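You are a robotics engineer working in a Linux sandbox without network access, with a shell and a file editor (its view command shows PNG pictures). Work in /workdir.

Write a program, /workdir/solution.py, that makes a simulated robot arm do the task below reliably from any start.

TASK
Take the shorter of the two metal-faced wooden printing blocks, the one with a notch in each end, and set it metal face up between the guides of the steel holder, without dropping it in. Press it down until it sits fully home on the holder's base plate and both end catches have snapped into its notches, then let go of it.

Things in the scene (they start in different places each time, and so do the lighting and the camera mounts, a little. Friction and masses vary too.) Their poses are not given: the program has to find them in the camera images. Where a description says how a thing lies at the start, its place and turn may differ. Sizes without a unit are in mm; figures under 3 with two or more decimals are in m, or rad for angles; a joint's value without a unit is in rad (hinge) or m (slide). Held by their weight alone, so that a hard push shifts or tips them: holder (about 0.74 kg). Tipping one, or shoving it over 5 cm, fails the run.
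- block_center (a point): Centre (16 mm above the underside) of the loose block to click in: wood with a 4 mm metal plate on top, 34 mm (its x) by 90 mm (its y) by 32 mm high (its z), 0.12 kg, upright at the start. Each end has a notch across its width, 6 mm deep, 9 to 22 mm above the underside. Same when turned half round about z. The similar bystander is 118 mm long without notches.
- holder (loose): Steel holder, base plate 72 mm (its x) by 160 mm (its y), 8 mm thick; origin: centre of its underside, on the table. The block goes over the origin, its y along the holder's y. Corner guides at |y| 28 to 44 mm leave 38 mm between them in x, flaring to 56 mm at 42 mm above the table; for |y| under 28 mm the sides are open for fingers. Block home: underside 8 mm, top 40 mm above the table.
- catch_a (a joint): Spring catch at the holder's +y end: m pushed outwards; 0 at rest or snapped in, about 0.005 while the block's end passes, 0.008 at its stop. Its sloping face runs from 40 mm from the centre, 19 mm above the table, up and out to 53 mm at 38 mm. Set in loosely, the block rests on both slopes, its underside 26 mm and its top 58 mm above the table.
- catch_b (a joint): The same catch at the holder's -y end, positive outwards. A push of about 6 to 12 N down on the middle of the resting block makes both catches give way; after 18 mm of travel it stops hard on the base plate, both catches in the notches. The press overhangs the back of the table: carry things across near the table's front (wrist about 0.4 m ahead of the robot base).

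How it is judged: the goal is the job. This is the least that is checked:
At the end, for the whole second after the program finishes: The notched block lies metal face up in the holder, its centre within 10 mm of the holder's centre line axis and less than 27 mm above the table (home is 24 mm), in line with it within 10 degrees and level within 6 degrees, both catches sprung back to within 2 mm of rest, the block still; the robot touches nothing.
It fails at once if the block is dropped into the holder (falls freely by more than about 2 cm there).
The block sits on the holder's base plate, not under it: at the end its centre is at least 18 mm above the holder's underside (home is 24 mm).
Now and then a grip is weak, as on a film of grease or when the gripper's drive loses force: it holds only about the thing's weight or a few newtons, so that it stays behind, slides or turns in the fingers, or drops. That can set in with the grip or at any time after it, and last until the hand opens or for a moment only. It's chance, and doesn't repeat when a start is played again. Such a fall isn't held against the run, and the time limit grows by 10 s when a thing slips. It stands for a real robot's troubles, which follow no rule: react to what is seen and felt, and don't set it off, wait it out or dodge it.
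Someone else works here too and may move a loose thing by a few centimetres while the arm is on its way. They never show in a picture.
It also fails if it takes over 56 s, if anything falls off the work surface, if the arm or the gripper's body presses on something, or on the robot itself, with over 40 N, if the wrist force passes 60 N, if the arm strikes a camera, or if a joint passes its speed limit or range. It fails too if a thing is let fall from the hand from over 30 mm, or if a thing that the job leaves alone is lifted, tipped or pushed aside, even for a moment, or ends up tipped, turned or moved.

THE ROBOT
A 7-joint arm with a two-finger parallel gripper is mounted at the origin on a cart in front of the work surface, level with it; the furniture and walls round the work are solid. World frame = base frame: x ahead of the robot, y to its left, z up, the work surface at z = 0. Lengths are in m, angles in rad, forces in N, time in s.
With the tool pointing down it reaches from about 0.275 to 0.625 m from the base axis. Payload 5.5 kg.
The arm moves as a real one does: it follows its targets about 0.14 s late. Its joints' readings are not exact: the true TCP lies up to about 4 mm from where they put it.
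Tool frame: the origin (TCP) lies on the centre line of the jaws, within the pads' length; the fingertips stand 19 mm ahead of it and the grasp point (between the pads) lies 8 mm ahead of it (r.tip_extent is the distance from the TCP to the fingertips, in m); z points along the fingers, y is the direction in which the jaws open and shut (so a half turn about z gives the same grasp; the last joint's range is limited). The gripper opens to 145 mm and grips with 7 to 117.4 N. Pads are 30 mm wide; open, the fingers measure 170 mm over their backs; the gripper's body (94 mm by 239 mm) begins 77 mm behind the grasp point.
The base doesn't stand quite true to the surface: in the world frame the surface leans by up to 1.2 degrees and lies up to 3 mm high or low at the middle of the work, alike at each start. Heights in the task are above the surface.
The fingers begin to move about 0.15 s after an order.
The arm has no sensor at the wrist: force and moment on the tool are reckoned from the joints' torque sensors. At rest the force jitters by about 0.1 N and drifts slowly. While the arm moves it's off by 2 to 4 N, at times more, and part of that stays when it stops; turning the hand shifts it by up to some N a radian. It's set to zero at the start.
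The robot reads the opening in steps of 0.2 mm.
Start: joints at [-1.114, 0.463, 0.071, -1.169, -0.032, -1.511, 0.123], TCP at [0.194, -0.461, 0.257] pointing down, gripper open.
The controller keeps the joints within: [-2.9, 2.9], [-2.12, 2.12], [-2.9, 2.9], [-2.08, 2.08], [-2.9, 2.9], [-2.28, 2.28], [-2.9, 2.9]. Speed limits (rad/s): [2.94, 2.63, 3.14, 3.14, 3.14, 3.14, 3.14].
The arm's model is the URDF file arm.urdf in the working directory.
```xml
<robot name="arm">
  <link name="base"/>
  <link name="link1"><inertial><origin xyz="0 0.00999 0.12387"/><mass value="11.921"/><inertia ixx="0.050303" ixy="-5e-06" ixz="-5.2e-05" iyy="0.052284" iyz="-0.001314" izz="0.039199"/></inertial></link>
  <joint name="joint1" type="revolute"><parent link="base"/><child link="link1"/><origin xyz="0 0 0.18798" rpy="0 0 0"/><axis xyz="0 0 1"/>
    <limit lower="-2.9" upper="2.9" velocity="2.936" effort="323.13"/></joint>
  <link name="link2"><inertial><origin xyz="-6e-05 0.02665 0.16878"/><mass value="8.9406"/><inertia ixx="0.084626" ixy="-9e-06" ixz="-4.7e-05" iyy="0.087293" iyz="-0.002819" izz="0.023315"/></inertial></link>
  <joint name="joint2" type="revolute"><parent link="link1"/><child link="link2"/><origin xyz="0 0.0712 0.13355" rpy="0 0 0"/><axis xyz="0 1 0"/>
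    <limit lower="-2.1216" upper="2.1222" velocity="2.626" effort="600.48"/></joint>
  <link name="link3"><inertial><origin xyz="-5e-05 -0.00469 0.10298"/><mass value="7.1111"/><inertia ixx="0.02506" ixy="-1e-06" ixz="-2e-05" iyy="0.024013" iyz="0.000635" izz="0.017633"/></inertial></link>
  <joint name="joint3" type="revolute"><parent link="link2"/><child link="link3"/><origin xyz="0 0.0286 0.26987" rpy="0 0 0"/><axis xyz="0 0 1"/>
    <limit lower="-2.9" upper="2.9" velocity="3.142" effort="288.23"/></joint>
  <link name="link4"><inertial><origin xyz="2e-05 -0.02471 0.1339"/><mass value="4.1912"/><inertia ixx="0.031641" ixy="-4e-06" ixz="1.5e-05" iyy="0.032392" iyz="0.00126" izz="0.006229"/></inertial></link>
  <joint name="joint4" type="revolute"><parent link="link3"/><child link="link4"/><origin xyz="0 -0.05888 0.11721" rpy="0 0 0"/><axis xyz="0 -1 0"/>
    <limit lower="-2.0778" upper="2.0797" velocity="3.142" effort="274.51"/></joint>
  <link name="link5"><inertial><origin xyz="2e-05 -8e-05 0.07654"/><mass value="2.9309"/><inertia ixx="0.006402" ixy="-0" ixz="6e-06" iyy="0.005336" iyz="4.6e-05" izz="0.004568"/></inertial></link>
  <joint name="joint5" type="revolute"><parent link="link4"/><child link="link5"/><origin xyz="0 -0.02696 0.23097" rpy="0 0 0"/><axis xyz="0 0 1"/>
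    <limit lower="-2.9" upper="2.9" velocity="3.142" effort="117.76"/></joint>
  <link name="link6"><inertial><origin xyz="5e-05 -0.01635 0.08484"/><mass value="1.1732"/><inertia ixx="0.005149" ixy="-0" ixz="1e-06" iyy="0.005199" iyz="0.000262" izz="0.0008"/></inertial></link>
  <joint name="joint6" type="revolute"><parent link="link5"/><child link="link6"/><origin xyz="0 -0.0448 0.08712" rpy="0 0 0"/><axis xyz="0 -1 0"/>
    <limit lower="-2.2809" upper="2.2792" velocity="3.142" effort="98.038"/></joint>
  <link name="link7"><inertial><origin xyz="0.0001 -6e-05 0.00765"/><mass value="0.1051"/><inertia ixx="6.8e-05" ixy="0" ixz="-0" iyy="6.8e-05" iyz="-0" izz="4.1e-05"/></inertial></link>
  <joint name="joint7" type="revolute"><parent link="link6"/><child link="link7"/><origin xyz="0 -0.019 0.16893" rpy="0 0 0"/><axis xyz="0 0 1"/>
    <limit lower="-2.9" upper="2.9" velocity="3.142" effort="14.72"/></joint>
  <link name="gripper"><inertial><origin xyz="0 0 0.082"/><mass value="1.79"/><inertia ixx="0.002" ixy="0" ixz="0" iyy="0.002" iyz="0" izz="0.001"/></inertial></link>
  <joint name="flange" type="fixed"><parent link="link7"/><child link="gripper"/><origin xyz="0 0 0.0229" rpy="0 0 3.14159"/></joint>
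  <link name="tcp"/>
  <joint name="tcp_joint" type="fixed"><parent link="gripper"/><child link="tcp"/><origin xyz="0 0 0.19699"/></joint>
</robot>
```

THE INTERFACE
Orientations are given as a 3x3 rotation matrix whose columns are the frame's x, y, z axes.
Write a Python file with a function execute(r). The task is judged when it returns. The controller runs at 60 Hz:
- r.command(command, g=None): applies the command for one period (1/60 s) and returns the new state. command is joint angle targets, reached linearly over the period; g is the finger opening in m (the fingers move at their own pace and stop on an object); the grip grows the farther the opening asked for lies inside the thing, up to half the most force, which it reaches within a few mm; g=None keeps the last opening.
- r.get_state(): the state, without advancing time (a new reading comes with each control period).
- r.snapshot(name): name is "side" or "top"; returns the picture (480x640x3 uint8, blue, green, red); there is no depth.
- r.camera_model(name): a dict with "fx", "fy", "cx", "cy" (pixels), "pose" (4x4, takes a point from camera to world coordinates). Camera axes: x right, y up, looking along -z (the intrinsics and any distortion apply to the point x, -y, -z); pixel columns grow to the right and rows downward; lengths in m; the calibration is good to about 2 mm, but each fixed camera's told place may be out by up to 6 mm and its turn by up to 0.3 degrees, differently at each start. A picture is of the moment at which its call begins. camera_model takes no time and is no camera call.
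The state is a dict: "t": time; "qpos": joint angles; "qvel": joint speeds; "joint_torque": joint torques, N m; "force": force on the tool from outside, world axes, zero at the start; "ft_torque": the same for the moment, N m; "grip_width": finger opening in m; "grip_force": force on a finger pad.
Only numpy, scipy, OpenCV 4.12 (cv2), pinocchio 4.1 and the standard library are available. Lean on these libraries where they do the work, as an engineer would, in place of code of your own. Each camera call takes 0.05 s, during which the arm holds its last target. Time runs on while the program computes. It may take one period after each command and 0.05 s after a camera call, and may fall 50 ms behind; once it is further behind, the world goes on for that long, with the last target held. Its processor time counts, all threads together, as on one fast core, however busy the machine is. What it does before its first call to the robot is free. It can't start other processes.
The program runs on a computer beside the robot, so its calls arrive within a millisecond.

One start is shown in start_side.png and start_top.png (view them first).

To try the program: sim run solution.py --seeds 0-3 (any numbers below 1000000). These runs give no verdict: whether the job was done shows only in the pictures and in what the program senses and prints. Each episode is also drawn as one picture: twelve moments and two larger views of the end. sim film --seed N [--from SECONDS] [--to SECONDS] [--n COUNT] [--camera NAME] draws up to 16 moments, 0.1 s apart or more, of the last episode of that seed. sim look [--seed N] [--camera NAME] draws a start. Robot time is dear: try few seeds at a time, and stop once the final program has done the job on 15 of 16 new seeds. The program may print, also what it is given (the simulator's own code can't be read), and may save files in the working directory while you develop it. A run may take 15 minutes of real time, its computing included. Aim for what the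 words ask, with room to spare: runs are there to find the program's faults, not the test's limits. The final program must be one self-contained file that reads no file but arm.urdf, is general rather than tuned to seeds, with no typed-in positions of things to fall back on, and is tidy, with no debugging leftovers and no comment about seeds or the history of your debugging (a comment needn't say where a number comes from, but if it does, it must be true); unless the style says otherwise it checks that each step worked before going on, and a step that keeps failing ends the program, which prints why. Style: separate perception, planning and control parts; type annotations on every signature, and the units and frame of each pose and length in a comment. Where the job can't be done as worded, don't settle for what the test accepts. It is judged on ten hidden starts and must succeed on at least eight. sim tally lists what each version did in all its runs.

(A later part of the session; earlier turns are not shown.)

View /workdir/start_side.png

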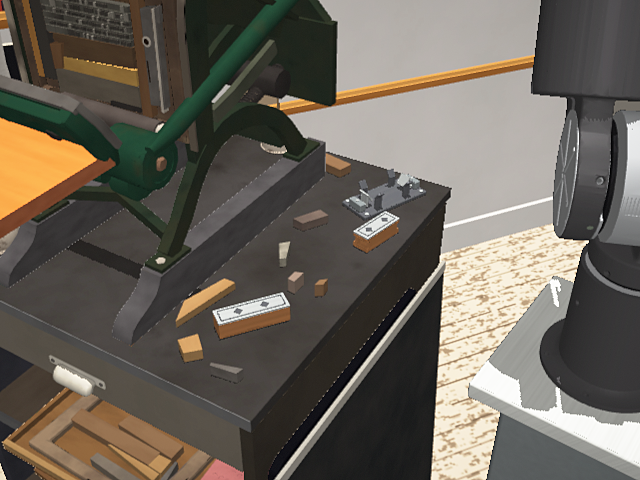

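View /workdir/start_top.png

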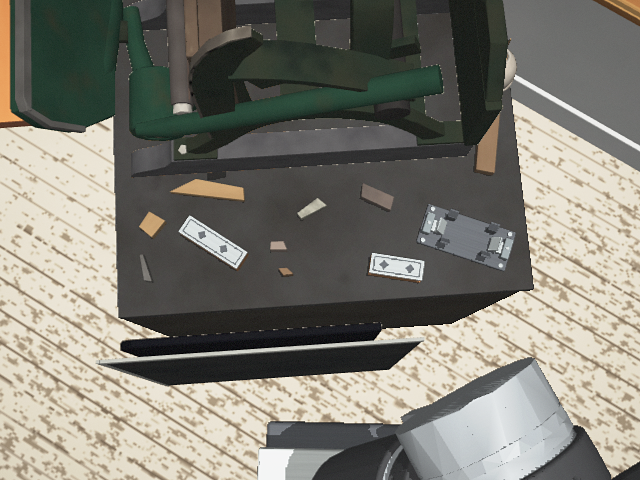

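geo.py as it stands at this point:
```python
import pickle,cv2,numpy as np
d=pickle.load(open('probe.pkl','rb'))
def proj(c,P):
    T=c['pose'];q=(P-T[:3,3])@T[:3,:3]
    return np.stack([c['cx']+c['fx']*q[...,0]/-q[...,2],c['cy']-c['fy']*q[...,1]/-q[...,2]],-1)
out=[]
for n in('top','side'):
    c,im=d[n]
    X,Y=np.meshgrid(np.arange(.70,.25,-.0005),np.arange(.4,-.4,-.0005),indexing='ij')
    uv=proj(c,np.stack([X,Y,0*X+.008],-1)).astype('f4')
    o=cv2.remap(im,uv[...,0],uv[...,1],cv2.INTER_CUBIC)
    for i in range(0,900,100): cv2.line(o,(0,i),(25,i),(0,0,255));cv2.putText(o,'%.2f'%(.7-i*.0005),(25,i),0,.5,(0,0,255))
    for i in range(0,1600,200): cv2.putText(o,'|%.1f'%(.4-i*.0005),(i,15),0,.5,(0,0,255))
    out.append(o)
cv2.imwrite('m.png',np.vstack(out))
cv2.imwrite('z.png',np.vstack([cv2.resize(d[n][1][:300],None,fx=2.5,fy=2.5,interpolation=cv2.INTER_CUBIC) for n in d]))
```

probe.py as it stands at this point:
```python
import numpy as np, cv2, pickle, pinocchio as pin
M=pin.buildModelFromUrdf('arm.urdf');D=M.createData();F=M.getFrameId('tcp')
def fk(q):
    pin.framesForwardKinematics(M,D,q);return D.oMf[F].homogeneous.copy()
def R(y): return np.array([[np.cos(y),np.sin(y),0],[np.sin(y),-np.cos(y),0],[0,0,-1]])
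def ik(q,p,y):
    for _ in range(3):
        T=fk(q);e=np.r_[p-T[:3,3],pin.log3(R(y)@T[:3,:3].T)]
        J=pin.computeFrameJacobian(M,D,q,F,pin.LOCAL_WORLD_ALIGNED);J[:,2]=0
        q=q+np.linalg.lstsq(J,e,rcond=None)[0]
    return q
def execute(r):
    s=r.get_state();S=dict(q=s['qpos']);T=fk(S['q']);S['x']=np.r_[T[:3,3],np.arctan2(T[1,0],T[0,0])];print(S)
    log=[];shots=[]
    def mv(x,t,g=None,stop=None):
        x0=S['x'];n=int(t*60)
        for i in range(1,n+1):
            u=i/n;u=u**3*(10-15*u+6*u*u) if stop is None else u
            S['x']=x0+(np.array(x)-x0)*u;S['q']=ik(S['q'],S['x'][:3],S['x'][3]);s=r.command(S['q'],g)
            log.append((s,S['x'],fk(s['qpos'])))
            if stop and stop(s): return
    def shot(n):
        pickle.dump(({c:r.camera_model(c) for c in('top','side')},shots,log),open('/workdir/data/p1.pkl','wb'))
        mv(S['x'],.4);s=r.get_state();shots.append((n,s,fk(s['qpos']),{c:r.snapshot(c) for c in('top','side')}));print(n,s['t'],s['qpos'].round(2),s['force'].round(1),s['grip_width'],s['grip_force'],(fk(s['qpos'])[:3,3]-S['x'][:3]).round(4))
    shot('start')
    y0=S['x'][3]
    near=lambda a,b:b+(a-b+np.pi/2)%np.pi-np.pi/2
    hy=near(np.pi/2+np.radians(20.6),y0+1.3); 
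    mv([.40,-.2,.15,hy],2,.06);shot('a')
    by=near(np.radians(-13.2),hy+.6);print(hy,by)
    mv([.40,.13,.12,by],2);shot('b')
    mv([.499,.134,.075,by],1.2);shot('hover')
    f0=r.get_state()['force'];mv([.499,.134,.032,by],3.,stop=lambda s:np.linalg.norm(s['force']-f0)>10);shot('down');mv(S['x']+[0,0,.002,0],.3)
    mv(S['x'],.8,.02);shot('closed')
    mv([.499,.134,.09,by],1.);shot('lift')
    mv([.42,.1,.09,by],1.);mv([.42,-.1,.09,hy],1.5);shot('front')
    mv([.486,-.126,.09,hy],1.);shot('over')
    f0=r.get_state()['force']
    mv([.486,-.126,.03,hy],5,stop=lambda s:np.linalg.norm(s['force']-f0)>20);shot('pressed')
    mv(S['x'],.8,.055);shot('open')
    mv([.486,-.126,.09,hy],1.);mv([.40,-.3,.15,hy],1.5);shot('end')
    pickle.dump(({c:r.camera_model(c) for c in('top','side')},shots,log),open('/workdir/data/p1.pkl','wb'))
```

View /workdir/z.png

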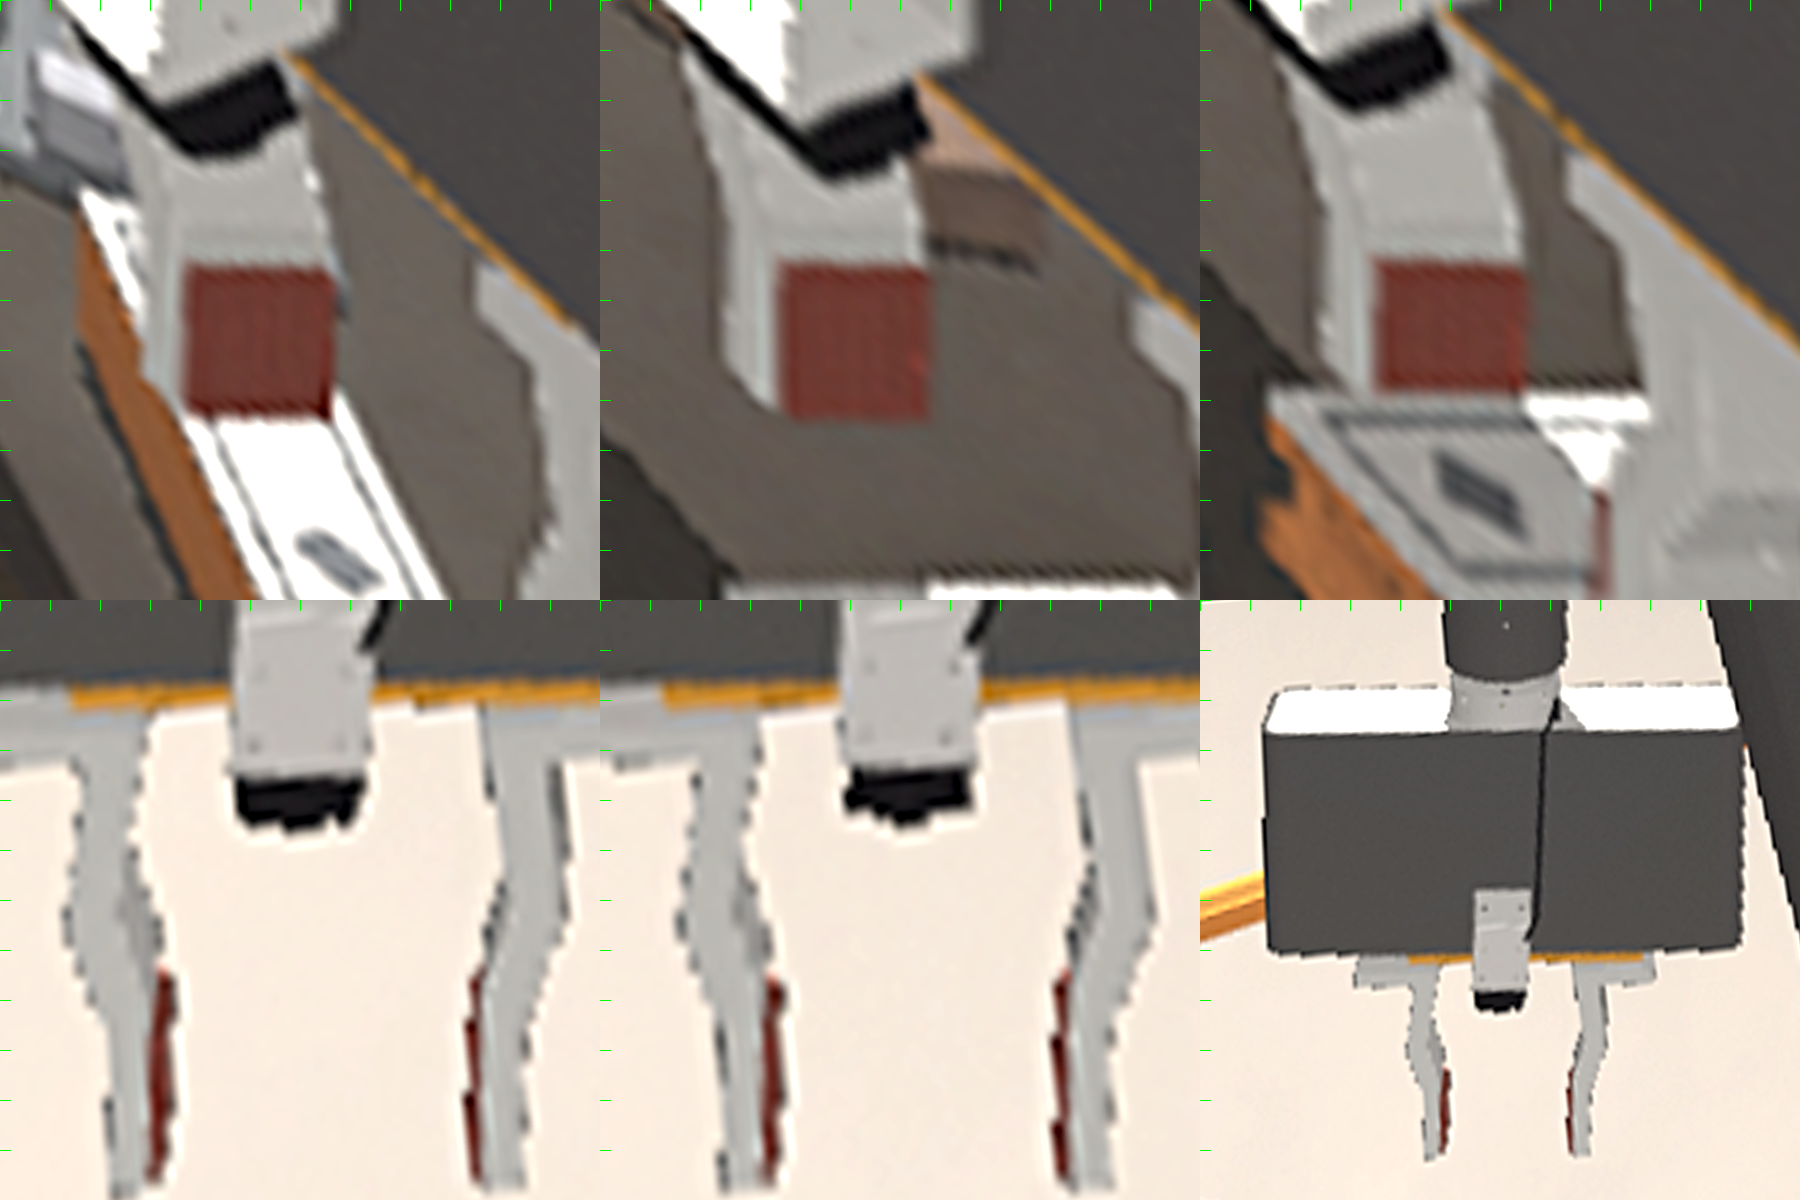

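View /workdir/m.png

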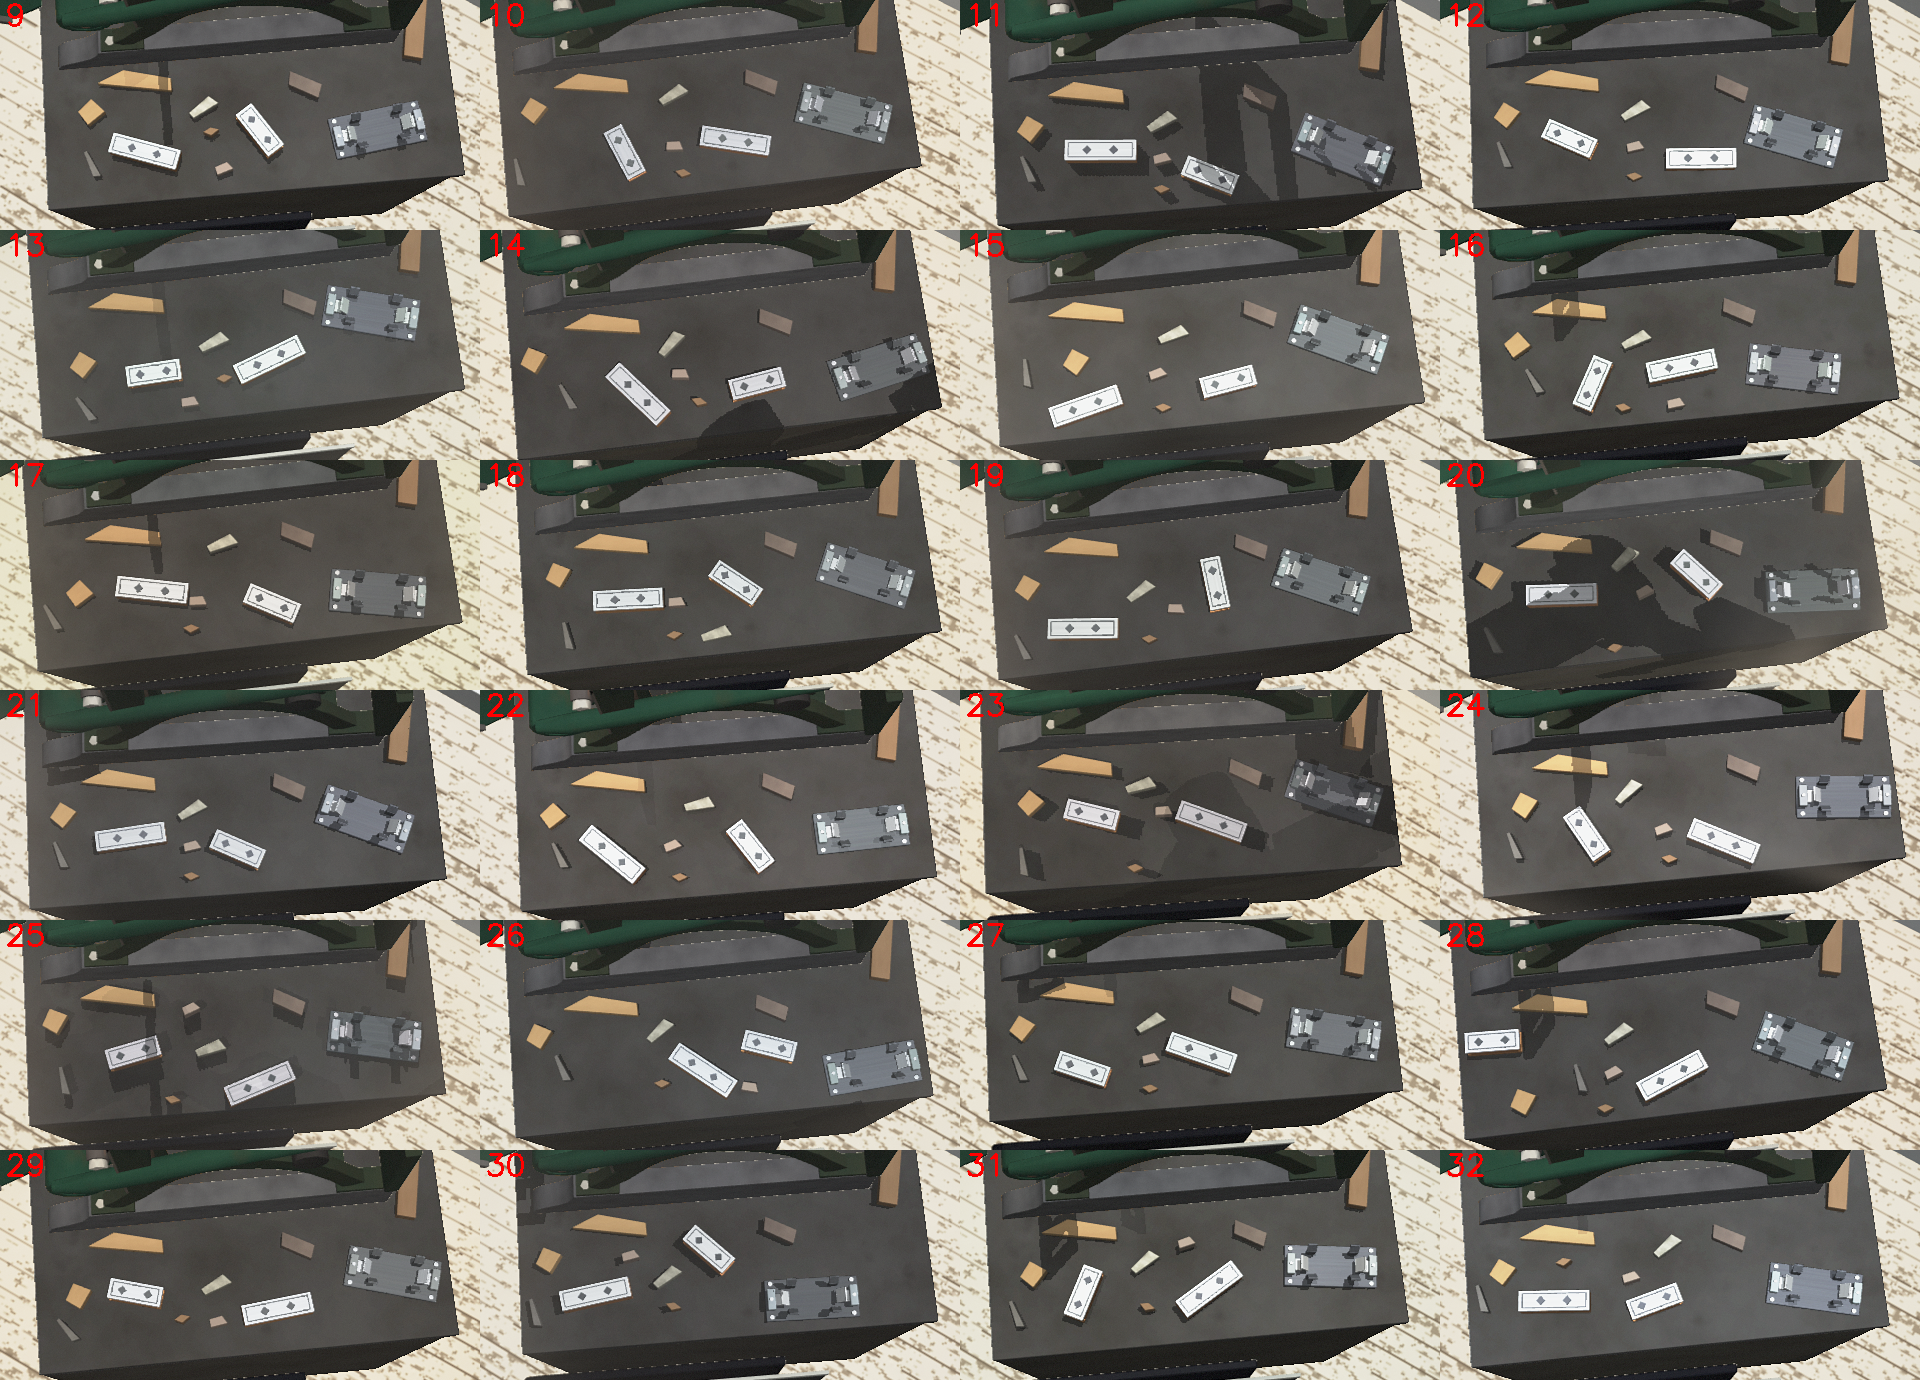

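```bash
cd /workdir; cat > g4.py <<'E'
import pickle,cv2,numpy as np
from geo import proj,d
def z(n,x0,y0,w,h,k=6):
    o=cv2.resize(d[n][1][y0:y0+h,x0:x0+w],None,fx=k,fy=k,interpolation=cv2.INTER_CUBIC)
    o=(255*(o/255.)**.5).astype('u1')
    for x in range(0,w,20): cv2.putText(o,'|%d'%(x0+x),(x*k,12),0,.5,(0,0,255))
    for y in range(20,h,20): cv2.putText(o,'_%d'%(y0+y),(0,y*k),0,.5,(0,0,255))
    return o
cv2.imwrite('z.png',np.vstack([np.hstack([z('top',380,0,160,160),z('side',200,0,160,160)]),np.hstack([z('top',40,40,160,160),z('side',50,100,160,160)])]))
E
python3 g4.py
```

View /workdir/z.png

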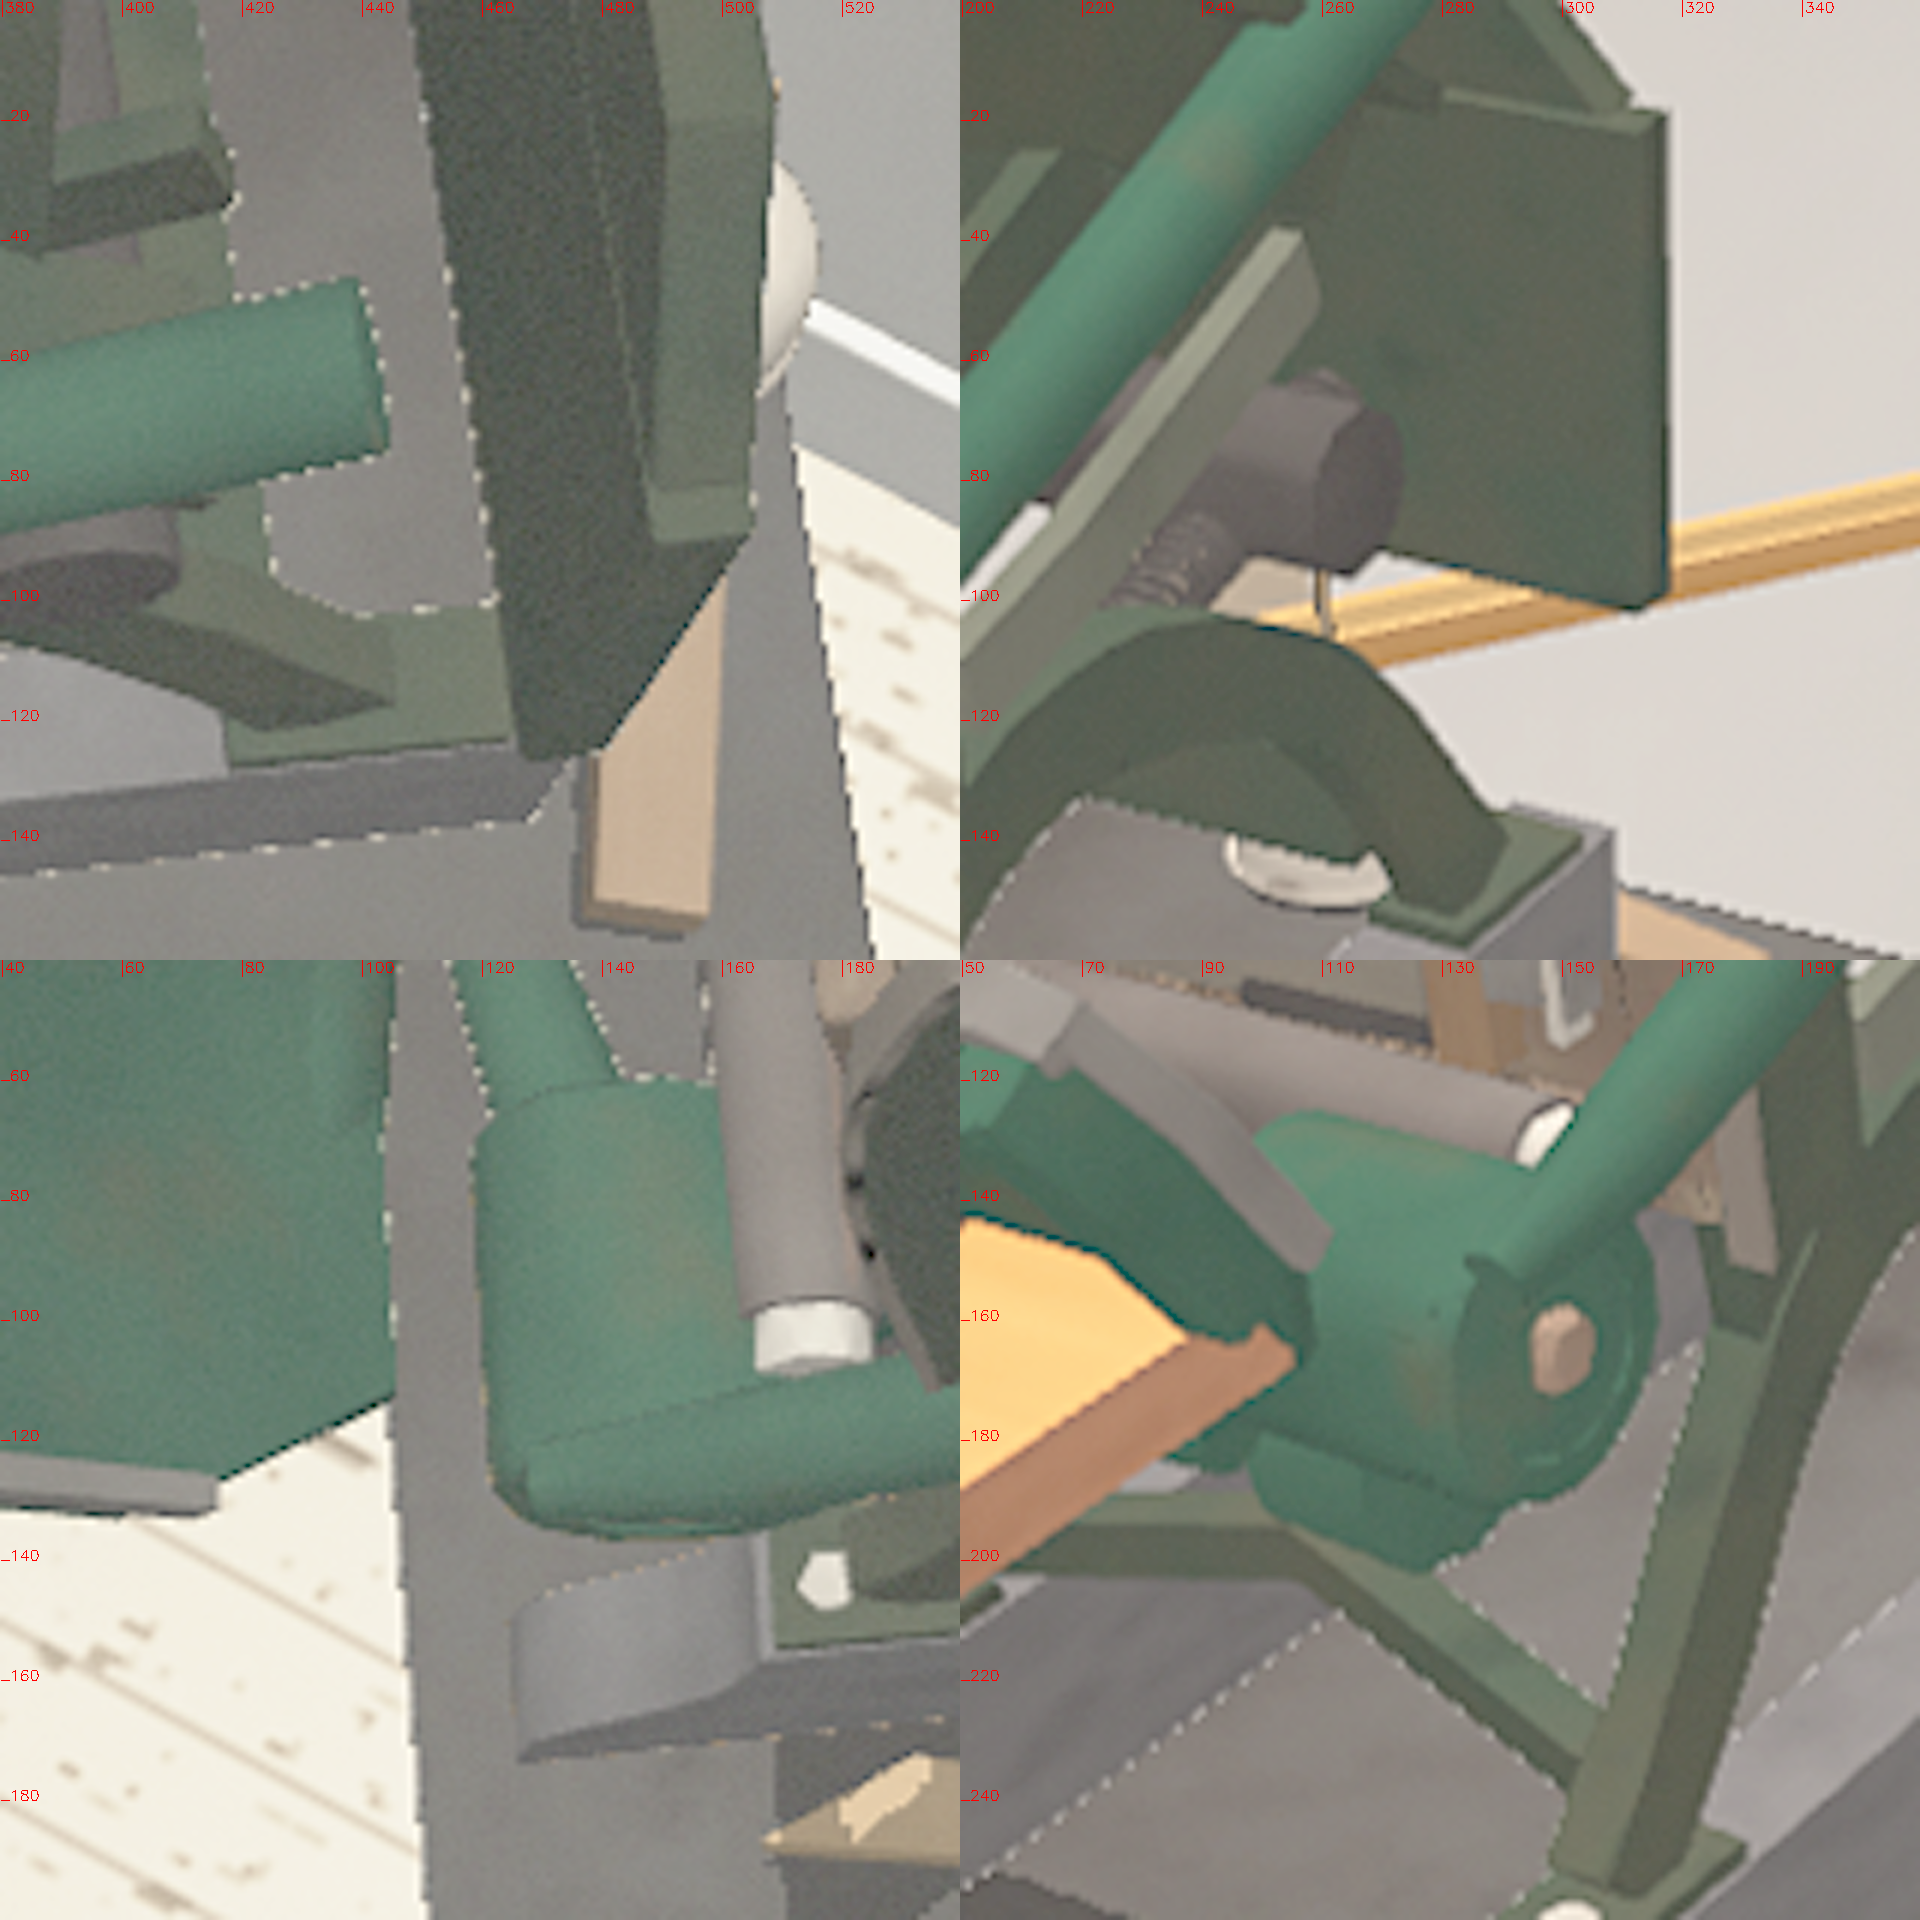

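```bash
cd /workdir; cat > perc.py <<'E'
import cv2, numpy as np
from geo import proj
def pattern(kind, u, v):
    "u along the length, v across"
    a,b=abs(u),abs(v)
    if kind=='holder':
        val=np.where((a<.08)&(b<.036),0,-.35)+.65*(np.hypot(a-.07,b-.029)<.00375)
        return val,(a>.058)&(a<.084)&(b>.021)&(b<.040)
    L=.045 if kind=='block' else .059
    d=np.minimum(L-a-.001,.017-b)
    val=np.where((a<L)&(b<.017),0,-1.)-.7*(abs(d-.0045)<.0006)-.7*(abs(a-.022)+b<.007)
    return val,(a<L+.003)&(b<.02)
def band(x,step): return np.clip(cv2.GaussianBlur(x,(0,0),.0008/step)-cv2.GaussianBlur(x,(0,0),.003/step),-.25,.25)
def search(c,im,kind,z,step=.0015):
    X,Y=np.meshgrid(np.arange(.28,.68,step),np.arange(-.38,.48,step))
    uv=proj(c,np.stack([X,Y,0*X+z],-1)).astype('f4')
    f=band(np.log(cv2.remap(im[...,0].astype('f4'),uv[...,0],uv[...,1],cv2.INTER_LINEAR)+8),step)
    g=np.arange(-.1,.1001,.0005);U,V=np.meshgrid(g,g);val,sup=pattern(kind,U,V)
    val=band(cv2.GaussianBlur(val.astype('f4'),(0,0),1.2),.0005)
    n=int({'holder':.094,'block':.054,'long':.066}[kind]/step);best=[]
    for yaw in np.radians(np.arange(0,180,3)):
        k=step/.0005;cs,sn=np.cos(yaw)*k,np.sin(yaw)*k
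        A=np.array([[cs,sn,200-n*(cs+sn)],[-sn,cs,200-n*(cs-sn)]])
        w=lambda x:cv2.warpAffine(x.astype('f4'),A,(2*n+1,)*2,flags=cv2.INTER_LINEAR|cv2.WARP_INVERSE_MAP)
        t,s=w(val),w(sup);t*=s
        sc=cv2.filter2D(f,-1,t)/np.sqrt((cv2.filter2D(f*f,-1,s)+1e-3*s.sum())*(t*t).sum())
        i=np.unravel_index(sc.argmax(),sc.shape);best.append((sc[i],X[i],Y[i],np.degrees(yaw)))
    return np.array(max(best))
E
for s in $(seq 33 64); do sim look --seed $s --camera top >/dev/null; done
cat > stats.py <<'E'
import cv2,numpy as np,pickle,time
from perc import *; from geo import d
c,ref=d['top']
def G(im):
    x=np.log(im.astype('f4').mean(2)+8);return cv2.GaussianBlur(x,(0,0),1)-cv2.GaussianBlur(x,(0,0),3)
pts=[(541,270),(122,317),(488,150),(378,183),(220,184),(130,168)]
rows=[]
for s in range(1,65):
    im=cv2.imread(f'pics/look_{s if s<9 else s+1}.png');a,b=G(ref),G(im);P=[]
    for x,y in pts:
        m=cv2.matchTemplate(b[y-50:y+50,x-50:x+50],a[y-18:y+18,x-18:x+18],cv2.TM_CCOEFF_NORMED);l=cv2.minMaxLoc(m)[3];P.append((x+l[0]-32,y+l[1]-32))
    A,inl=cv2.estimateAffinePartial2D(np.float32(P),np.float32(pts),ransacReprojThreshold=3)
    w=cv2.warpAffine(im,A,(640,480),flags=cv2.INTER_CUBIC);t=time.time()
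    r=[search(c,w,k,z) for k,z in(('block',.032),('long',.032),('holder',.009))]
    print(s,inl.sum(),*[x.round(3) for x in r],round(time.time()-t,2));rows.append(r)
pickle.dump(rows,open('data/stats.pkl','wb'))
E
python3 -c "
import numpy as np;np.set_printoptions(suppress=True);exec(open('stats.py').read())"
```

```text
1 6 [  0.815   0.498   0.135 168.   ] [  0.868   0.433   0.039 102.   ] [  0.737   0.487  -0.126 111.   ] 2.88
2 5 [ 0.813  0.48   0.22  66.   ] [ 0.807  0.484  0.018 54.   ] [ 0.7    0.514 -0.149 72.   ] 3.84
3 5 [  0.836   0.534   0.111 132.   ] [  0.829   0.445   0.049 108.   ] [ 0.751  0.462 -0.152 93.   ] 3.7
4 6 [ 0.823  0.474  0.237 72.   ] [ 0.723  0.448  0.055 93.   ] [ 0.585  0.501 -0.15  72.   ] 3.64
5 6 [  0.855   0.493   0.078 135.   ] [ 0.835  0.457  0.292 72.   ] [ 0.693  0.495 -0.161 81.   ] 3.82
6 5 [ 0.836  0.48   0.043 90.   ] [  0.846   0.501   0.213 114.   ] [ 0.762  0.561 -0.185 84.   ] 3.73
7 5 [  0.817   0.463   0.334 165.   ] [ 0.725  0.465  0.021 69.   ] [ 0.618  0.519 -0.135 78.   ] 3.78
8 5 [  0.85    0.511   0.133 147.   ] [ 0.856  0.411  0.231 90.   ] [  0.566   0.526  -0.186 102.   ] 3.64
9 5 [ 0.83   0.495  0.058 39.   ] [ 0.837  0.456  0.25  75.   ] [  0.71    0.501  -0.146 102.   ] 3.72
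10 5 [ 0.886  0.457  0.213 27.   ] [ 0.802  0.472  0.025 81.   ] [ 0.67   0.519 -0.165 75.   ] 3.8
11 6 [ 0.784  0.439  0.061 69.   ] [ 0.813  0.48   0.243 90.   ] [ 0.756  0.489 -0.162 69.   ] 3.87
12 6 [ 0.818  0.477  0.252 69.   ] [ 0.765  0.45   0.03  93.   ] [ 0.722  0.495 -0.131 75.   ] 3.83
13 5 [ 0.788  0.459  0.226 96.   ] [  0.813   0.477   0.034 114.   ] [ 0.719  0.556 -0.143 78.   ] 3.82
14 6 [  0.802   0.469   0.013 102.   ] [ 0.908  0.457  0.211 45.   ] [  0.534   0.495  -0.194 108.   ] 3.85
15 5 [  0.778   0.459   0.034 105.   ] [  0.826   0.42    0.268 108.   ] [ 0.727  0.532 -0.155 69.   ] 3.81
16 5 [  0.843   0.45    0.228 156.   ] [  0.855   0.478   0.078 102.   ] [ 0.629  0.477 -0.114 84.   ] 3.91
17 5 [ 0.889  0.459  0.024 66.   ] [ 0.775  0.484  0.22  84.   ] [ 0.789  0.475 -0.155 84.   ] 3.98
18 5 [ 0.793  0.507  0.058 54.   ] [ 0.836  0.48   0.24  93.   ] [ 0.655  0.52  -0.168 72.   ] 3.77
19 5 [0.802 0.51  0.043 9.   ] [ 0.8    0.438  0.267 90.   ] [ 0.68   0.514 -0.141 69.   ] 3.72
20 5 [ 0.823  0.519  0.03  45.   ] [ 0.76   0.489  0.256 90.   ] [ 0.639  0.49  -0.17  90.   ] 3.68
21 5 [ 0.801  0.463  0.066 69.   ] [ 0.813  0.48   0.246 99.   ] [ 0.634  0.523 -0.155 72.   ] 3.8
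22 5 [ 0.848  0.468  0.027 39.   ] [ 0.792  0.451  0.259 51.   ] [ 0.701  0.502 -0.165 96.   ] 3.89
23 5 [ 0.857  0.493  0.237 78.   ] [ 0.794  0.487  0.036 72.   ] [ 0.771  0.546 -0.177 72.   ] 3.84
24 6 [ 0.79  0.46  0.24 36.  ] [ 0.75   0.448  0.015 69.   ] [ 0.733  0.526 -0.192 90.   ] 3.59
25 5 [  0.881   0.481   0.24  108.   ] [  0.826   0.433   0.025 114.   ] [ 0.713  0.52  -0.171 84.   ] 3.9
26 5 [ 0.802  0.507 -0.015 75.   ] [ 0.779  0.466  0.097 57.   ] [ 0.783  0.471 -0.192 99.   ] 3.86
27 5 [ 0.805  0.447  0.256 72.   ] [ 0.805  0.478  0.055 72.   ] [ 0.658  0.52  -0.176 81.   ] 3.66
28 5 [ 0.845  0.517  0.364 93.   ] [  0.868   0.453   0.067 117.   ] [ 0.697  0.501 -0.156 69.   ] 3.64
29 6 [ 0.798  0.492  0.253 78.   ] [  0.847   0.463   0.015 102.   ] [ 0.648  0.528 -0.185 78.   ] 3.71
30 5 [ 0.863  0.538  0.1   51.   ] [  0.757   0.459   0.289 105.   ] [ 0.611  0.459 -0.078 93.   ] 3.89
31 6 [  0.844   0.469   0.259 159.   ] [  0.804   0.477   0.048 126.   ] [ 0.465  0.52  -0.162 90.   ] 3.49
32 6 [  0.842   0.463   0.105 111.   ] [ 0.814  0.465  0.273 90.   ] [ 0.647  0.487 -0.168 81.   ] 3.78
33 5 [ 0.759  0.493  0.289 36.   ] [ 0.857  0.469  0.015 57.   ] [ 0.674  0.487 -0.182 78.   ] 3.83
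34 5 [  0.859   0.54    0.075 120.   ] [ 0.767  0.42   0.223 96.   ] [ 0.722  0.517 -0.161 96.   ] 3.62
35 6 [  0.832   0.465   0.036 111.   ] [ 0.791  0.504  0.268 72.   ] [  0.748   0.529  -0.17  111.   ] 3.61
36 6 [ 0.845  0.427  0.196 72.   ] [ 0.746  0.462  0.052 81.   ] [ 0.551  0.562 -0.164 87.   ] 3.8
37 6 [ 0.853  0.492  0.105 39.   ] [ 0.811  0.442 -0.057 84.   ] [ 0.749  0.544 -0.176 99.   ] 3.73
38 5 [ 0.864  0.478  0.021 90.   ] [ 0.791  0.454  0.237 66.   ] [ 0.773  0.507 -0.179 96.   ] 3.69
39 5 [ 0.818  0.46   0.057 75.   ] [ 0.765  0.478  0.244 99.   ] [ 0.812  0.508 -0.159 81.   ] 3.44
40 5 [ 0.814  0.475  0.073 39.   ] [ 0.813  0.465  0.232 60.   ] [ 0.699  0.505 -0.182 69.   ] 3.46
41 5 [  0.822   0.501   0.027 102.   ] [  0.847   0.451   0.267 123.   ] [  0.754   0.477  -0.194 105.   ] 3.68
42 5 [  0.784   0.441   0.238 105.   ] [  0.854   0.438   0.066 114.   ] [ 0.747  0.525 -0.165 99.   ] 3.61
43 5 [ 0.792  0.474  0.342 84.   ] [  0.792   0.49    0.054 114.   ] [  0.725   0.492  -0.17  105.   ] 3.8
44 6 [  0.77    0.478   0.355 135.   ] [ 0.833  0.465  0.07  69.   ] [  0.772   0.492  -0.146 111.   ] 3.87
45 6 [ 0.763  0.457  0.055 96.   ] [  0.75    0.453   0.246 108.   ] [  0.68    0.513  -0.159 105.   ] 3.81
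46 6 [  0.845   0.459   0.291 129.   ] [ 0.74   0.486 -0.005 72.   ] [ 0.727  0.519 -0.195 96.   ] 3.57
47 6 [  0.774   0.477   0.319 168.   ] [  0.794   0.474  -0.017 111.   ] [ 0.739  0.562 -0.183 72.   ] 3.79
48 6 [ 0.803  0.465  0.058 93.   ] [ 0.84   0.471  0.226 66.   ] [ 0.716  0.504 -0.155 99.   ] 3.69
49 5 [ 0.852  0.463  0.234 30.   ] [  0.847   0.481  -0.009 108.   ] [ 0.721  0.508 -0.182 96.   ] 3.62
50 5 [ 0.839  0.475  0.21  45.   ] [ 0.725  0.496  0.013 69.   ] [  0.742   0.517  -0.17  111.   ] 3.73
51 6 [0.824 0.477 0.069 9.   ] [  0.85    0.448   0.238 114.   ] [ 0.647  0.558 -0.18  78.   ] 3.45
52 5 [ 0.865  0.445  0.255 63.   ] [ 0.759  0.46   0.063 87.   ] [ 0.562  0.516 -0.158 66.   ] 3.83
53 6 [  0.821   0.438   0.052 102.   ] [ 0.836  0.483  0.252 78.   ] [  0.598   0.483  -0.146 111.   ] 3.58
54 5 [  0.788   0.498   0.079 126.   ] [  0.774   0.457   0.258 102.   ] [ 0.739  0.466 -0.113 93.   ] 3.8
55 6 [0.777 0.478 0.072 3.   ] [  0.784   0.453   0.256 102.   ] [ 0.676  0.483 -0.072 78.   ] 3.65
56 6 [  0.858   0.474   0.204 159.   ] [  0.753   0.469   0.019 102.   ] [ 0.587  0.511 -0.156 99.   ] 3.74
57 5 [  0.801   0.474   0.033 168.   ] [  0.851   0.478   0.265 105.   ] [ 0.586  0.477 -0.149 84.   ] 3.48
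58 6 [ 0.85   0.474  0.025 69.   ] [ 0.746  0.457  0.255 78.   ] [ 0.555  0.498 -0.135 75.   ] 3.92
59 5 [  0.82    0.478  -0.038 132.   ] [  0.803   0.441   0.238 111.   ] [ 0.725  0.48  -0.192 84.   ] 3.72
60 5 [  0.863   0.451   0.232 117.   ] [ 0.833  0.474  0.045 63.   ] [  0.589   0.498  -0.197 111.   ] 3.65
61 5 [  0.782   0.54    0.111 177.   ] [ 0.81   0.417  0.187 87.   ] [ 0.737  0.496 -0.111 99.   ] 3.64
62 5 [ 0.847  0.499  0.147 57.   ] [ 0.843  0.463  0.252 63.   ] [ 0.7    0.499 -0.188 81.   ] 3.68
63 5 [ 0.882  0.421  0.204 72.   ] [ 0.776  0.48   0.015 90.   ] [ 0.712  0.498 -0.17  90.   ] 3.66
64 5 [  0.736   0.541   0.103 117.   ] [ 0.803  0.454  0.238 90.   ] [ 0.697  0.478 -0.161 81.   ] 3.61
```

```bash
cd /workdir; python3 - <<'E'
s=open('probe.py').read()
s=s[:s.index("    shot('start')")].replace('p1.pkl','p2.pkl').replace("s['qpos'].round(2),","fk(s['qpos'])[:3,3].round(3),")
s+='''    shot('start')
    Y=-np.pi/2
    def poke(n,x0,x1,y,z,yaw):
        mv([.44,y,z,yaw],1.6,.06);mv([x0,y,z,yaw],.7);mv(S['x'],.3);f0=r.get_state()['force']
        mv([x1,y,z,yaw],(x1-x0)/.02,stop=lambda s:np.linalg.norm(s['force']-f0)>7)
        s=r.get_state();print(n,'stop',fk(s['qpos'])[:3,3].round(3),(s['force']-f0).round(1),s['ft_torque'].round(1))
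        mv(S['x']-[.006,0,0,0],.1);shot(n);mv([.44,y,z,yaw],.8)
    mv([.40,-.25,.12,Y],1.6)
    poke('plate',.48,.57,-.15,.075,Y)
    poke('mid',.48,.55,.05,.065,Y)
    poke('left',.47,.55,.24,.065,Y)
    poke('hub',.45,.55,.35,.065,Y)
    poke('wrist',.50,.56,.10,.065,0)
    shot('end')
'''
open('probe2.py','w').write(s)
E
sim run probe2.py --seeds 13
```

```text
seed 13: stopped at 30.27 s: the arm or the gripper's body pressed on something with over 40 N (arm wrist2 on printing_press_1_c14) (30.27 s)
  peaks (forces smoothed over 0.04 s; joint_speed as a share of its limit): {'wrist_N': 32.91, 'joint_speed': 0.73}; upsets: ['block was moved 32 mm at 8.4 s']
  printed:
    {'q': array([-1.11430571,  0.46332113,  0.07078632, -1.16917699, -0.03149691,
           -1.51129953,  0.12279983]), 'x': array([ 0.19413969, -0.46053465,  0.25697048, -1.17184773])}
    start 0.4 [ 0.194 -0.461  0.257] [0.  0.  0.1] 0.14508 0.0 [-0. -0. -0.]
    plate stop [ 0.505 -0.15   0.075] [-21.5   2.1   7.3] [ 0.2 -0.2  0.1]
    plate 6.6 [ 0.502 -0.149  0.074] [ 1.7  2.5 -0.3] 0.06006 0.0 [ 0.0002  0.0006 -0.0008]
    mid stop [0.529 0.05  0.065] [-26.1  -1.7   7.9] [ 0.2 -0.4  0.1]
    mid 13.2 [0.526 0.049 0.064] [0.9 1.3 1. ] 0.06006 0.0 [ 0.0001 -0.0006 -0.0007]
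    left stop [0.487 0.24  0.065] [-10.1  -1.    1.7] [ 0.1 -0.  -0. ]
    left 18.1667 [0.484 0.238 0.064] [2.1 1.4 0.7] 0.06006 0.0 [ 0.0009 -0.0019 -0.0007]
    hub stop [0.478 0.35  0.065] [-21.3   0.2   4.8] [-0.1 -0.3 -0.6]
    hub 23.7333 [0.476 0.348 0.064] [1.5 2.  0.2] 0.06006 0.0 [ 0.0011 -0.0018 -0.001 ]
    wrist stop [0.557 0.1   0.065] [-0.4 -0.8  0.4] [0.  0.1 0.4]
seed 13 drawn, picture: /workdir/pics/film_4_13.png
1 run
```

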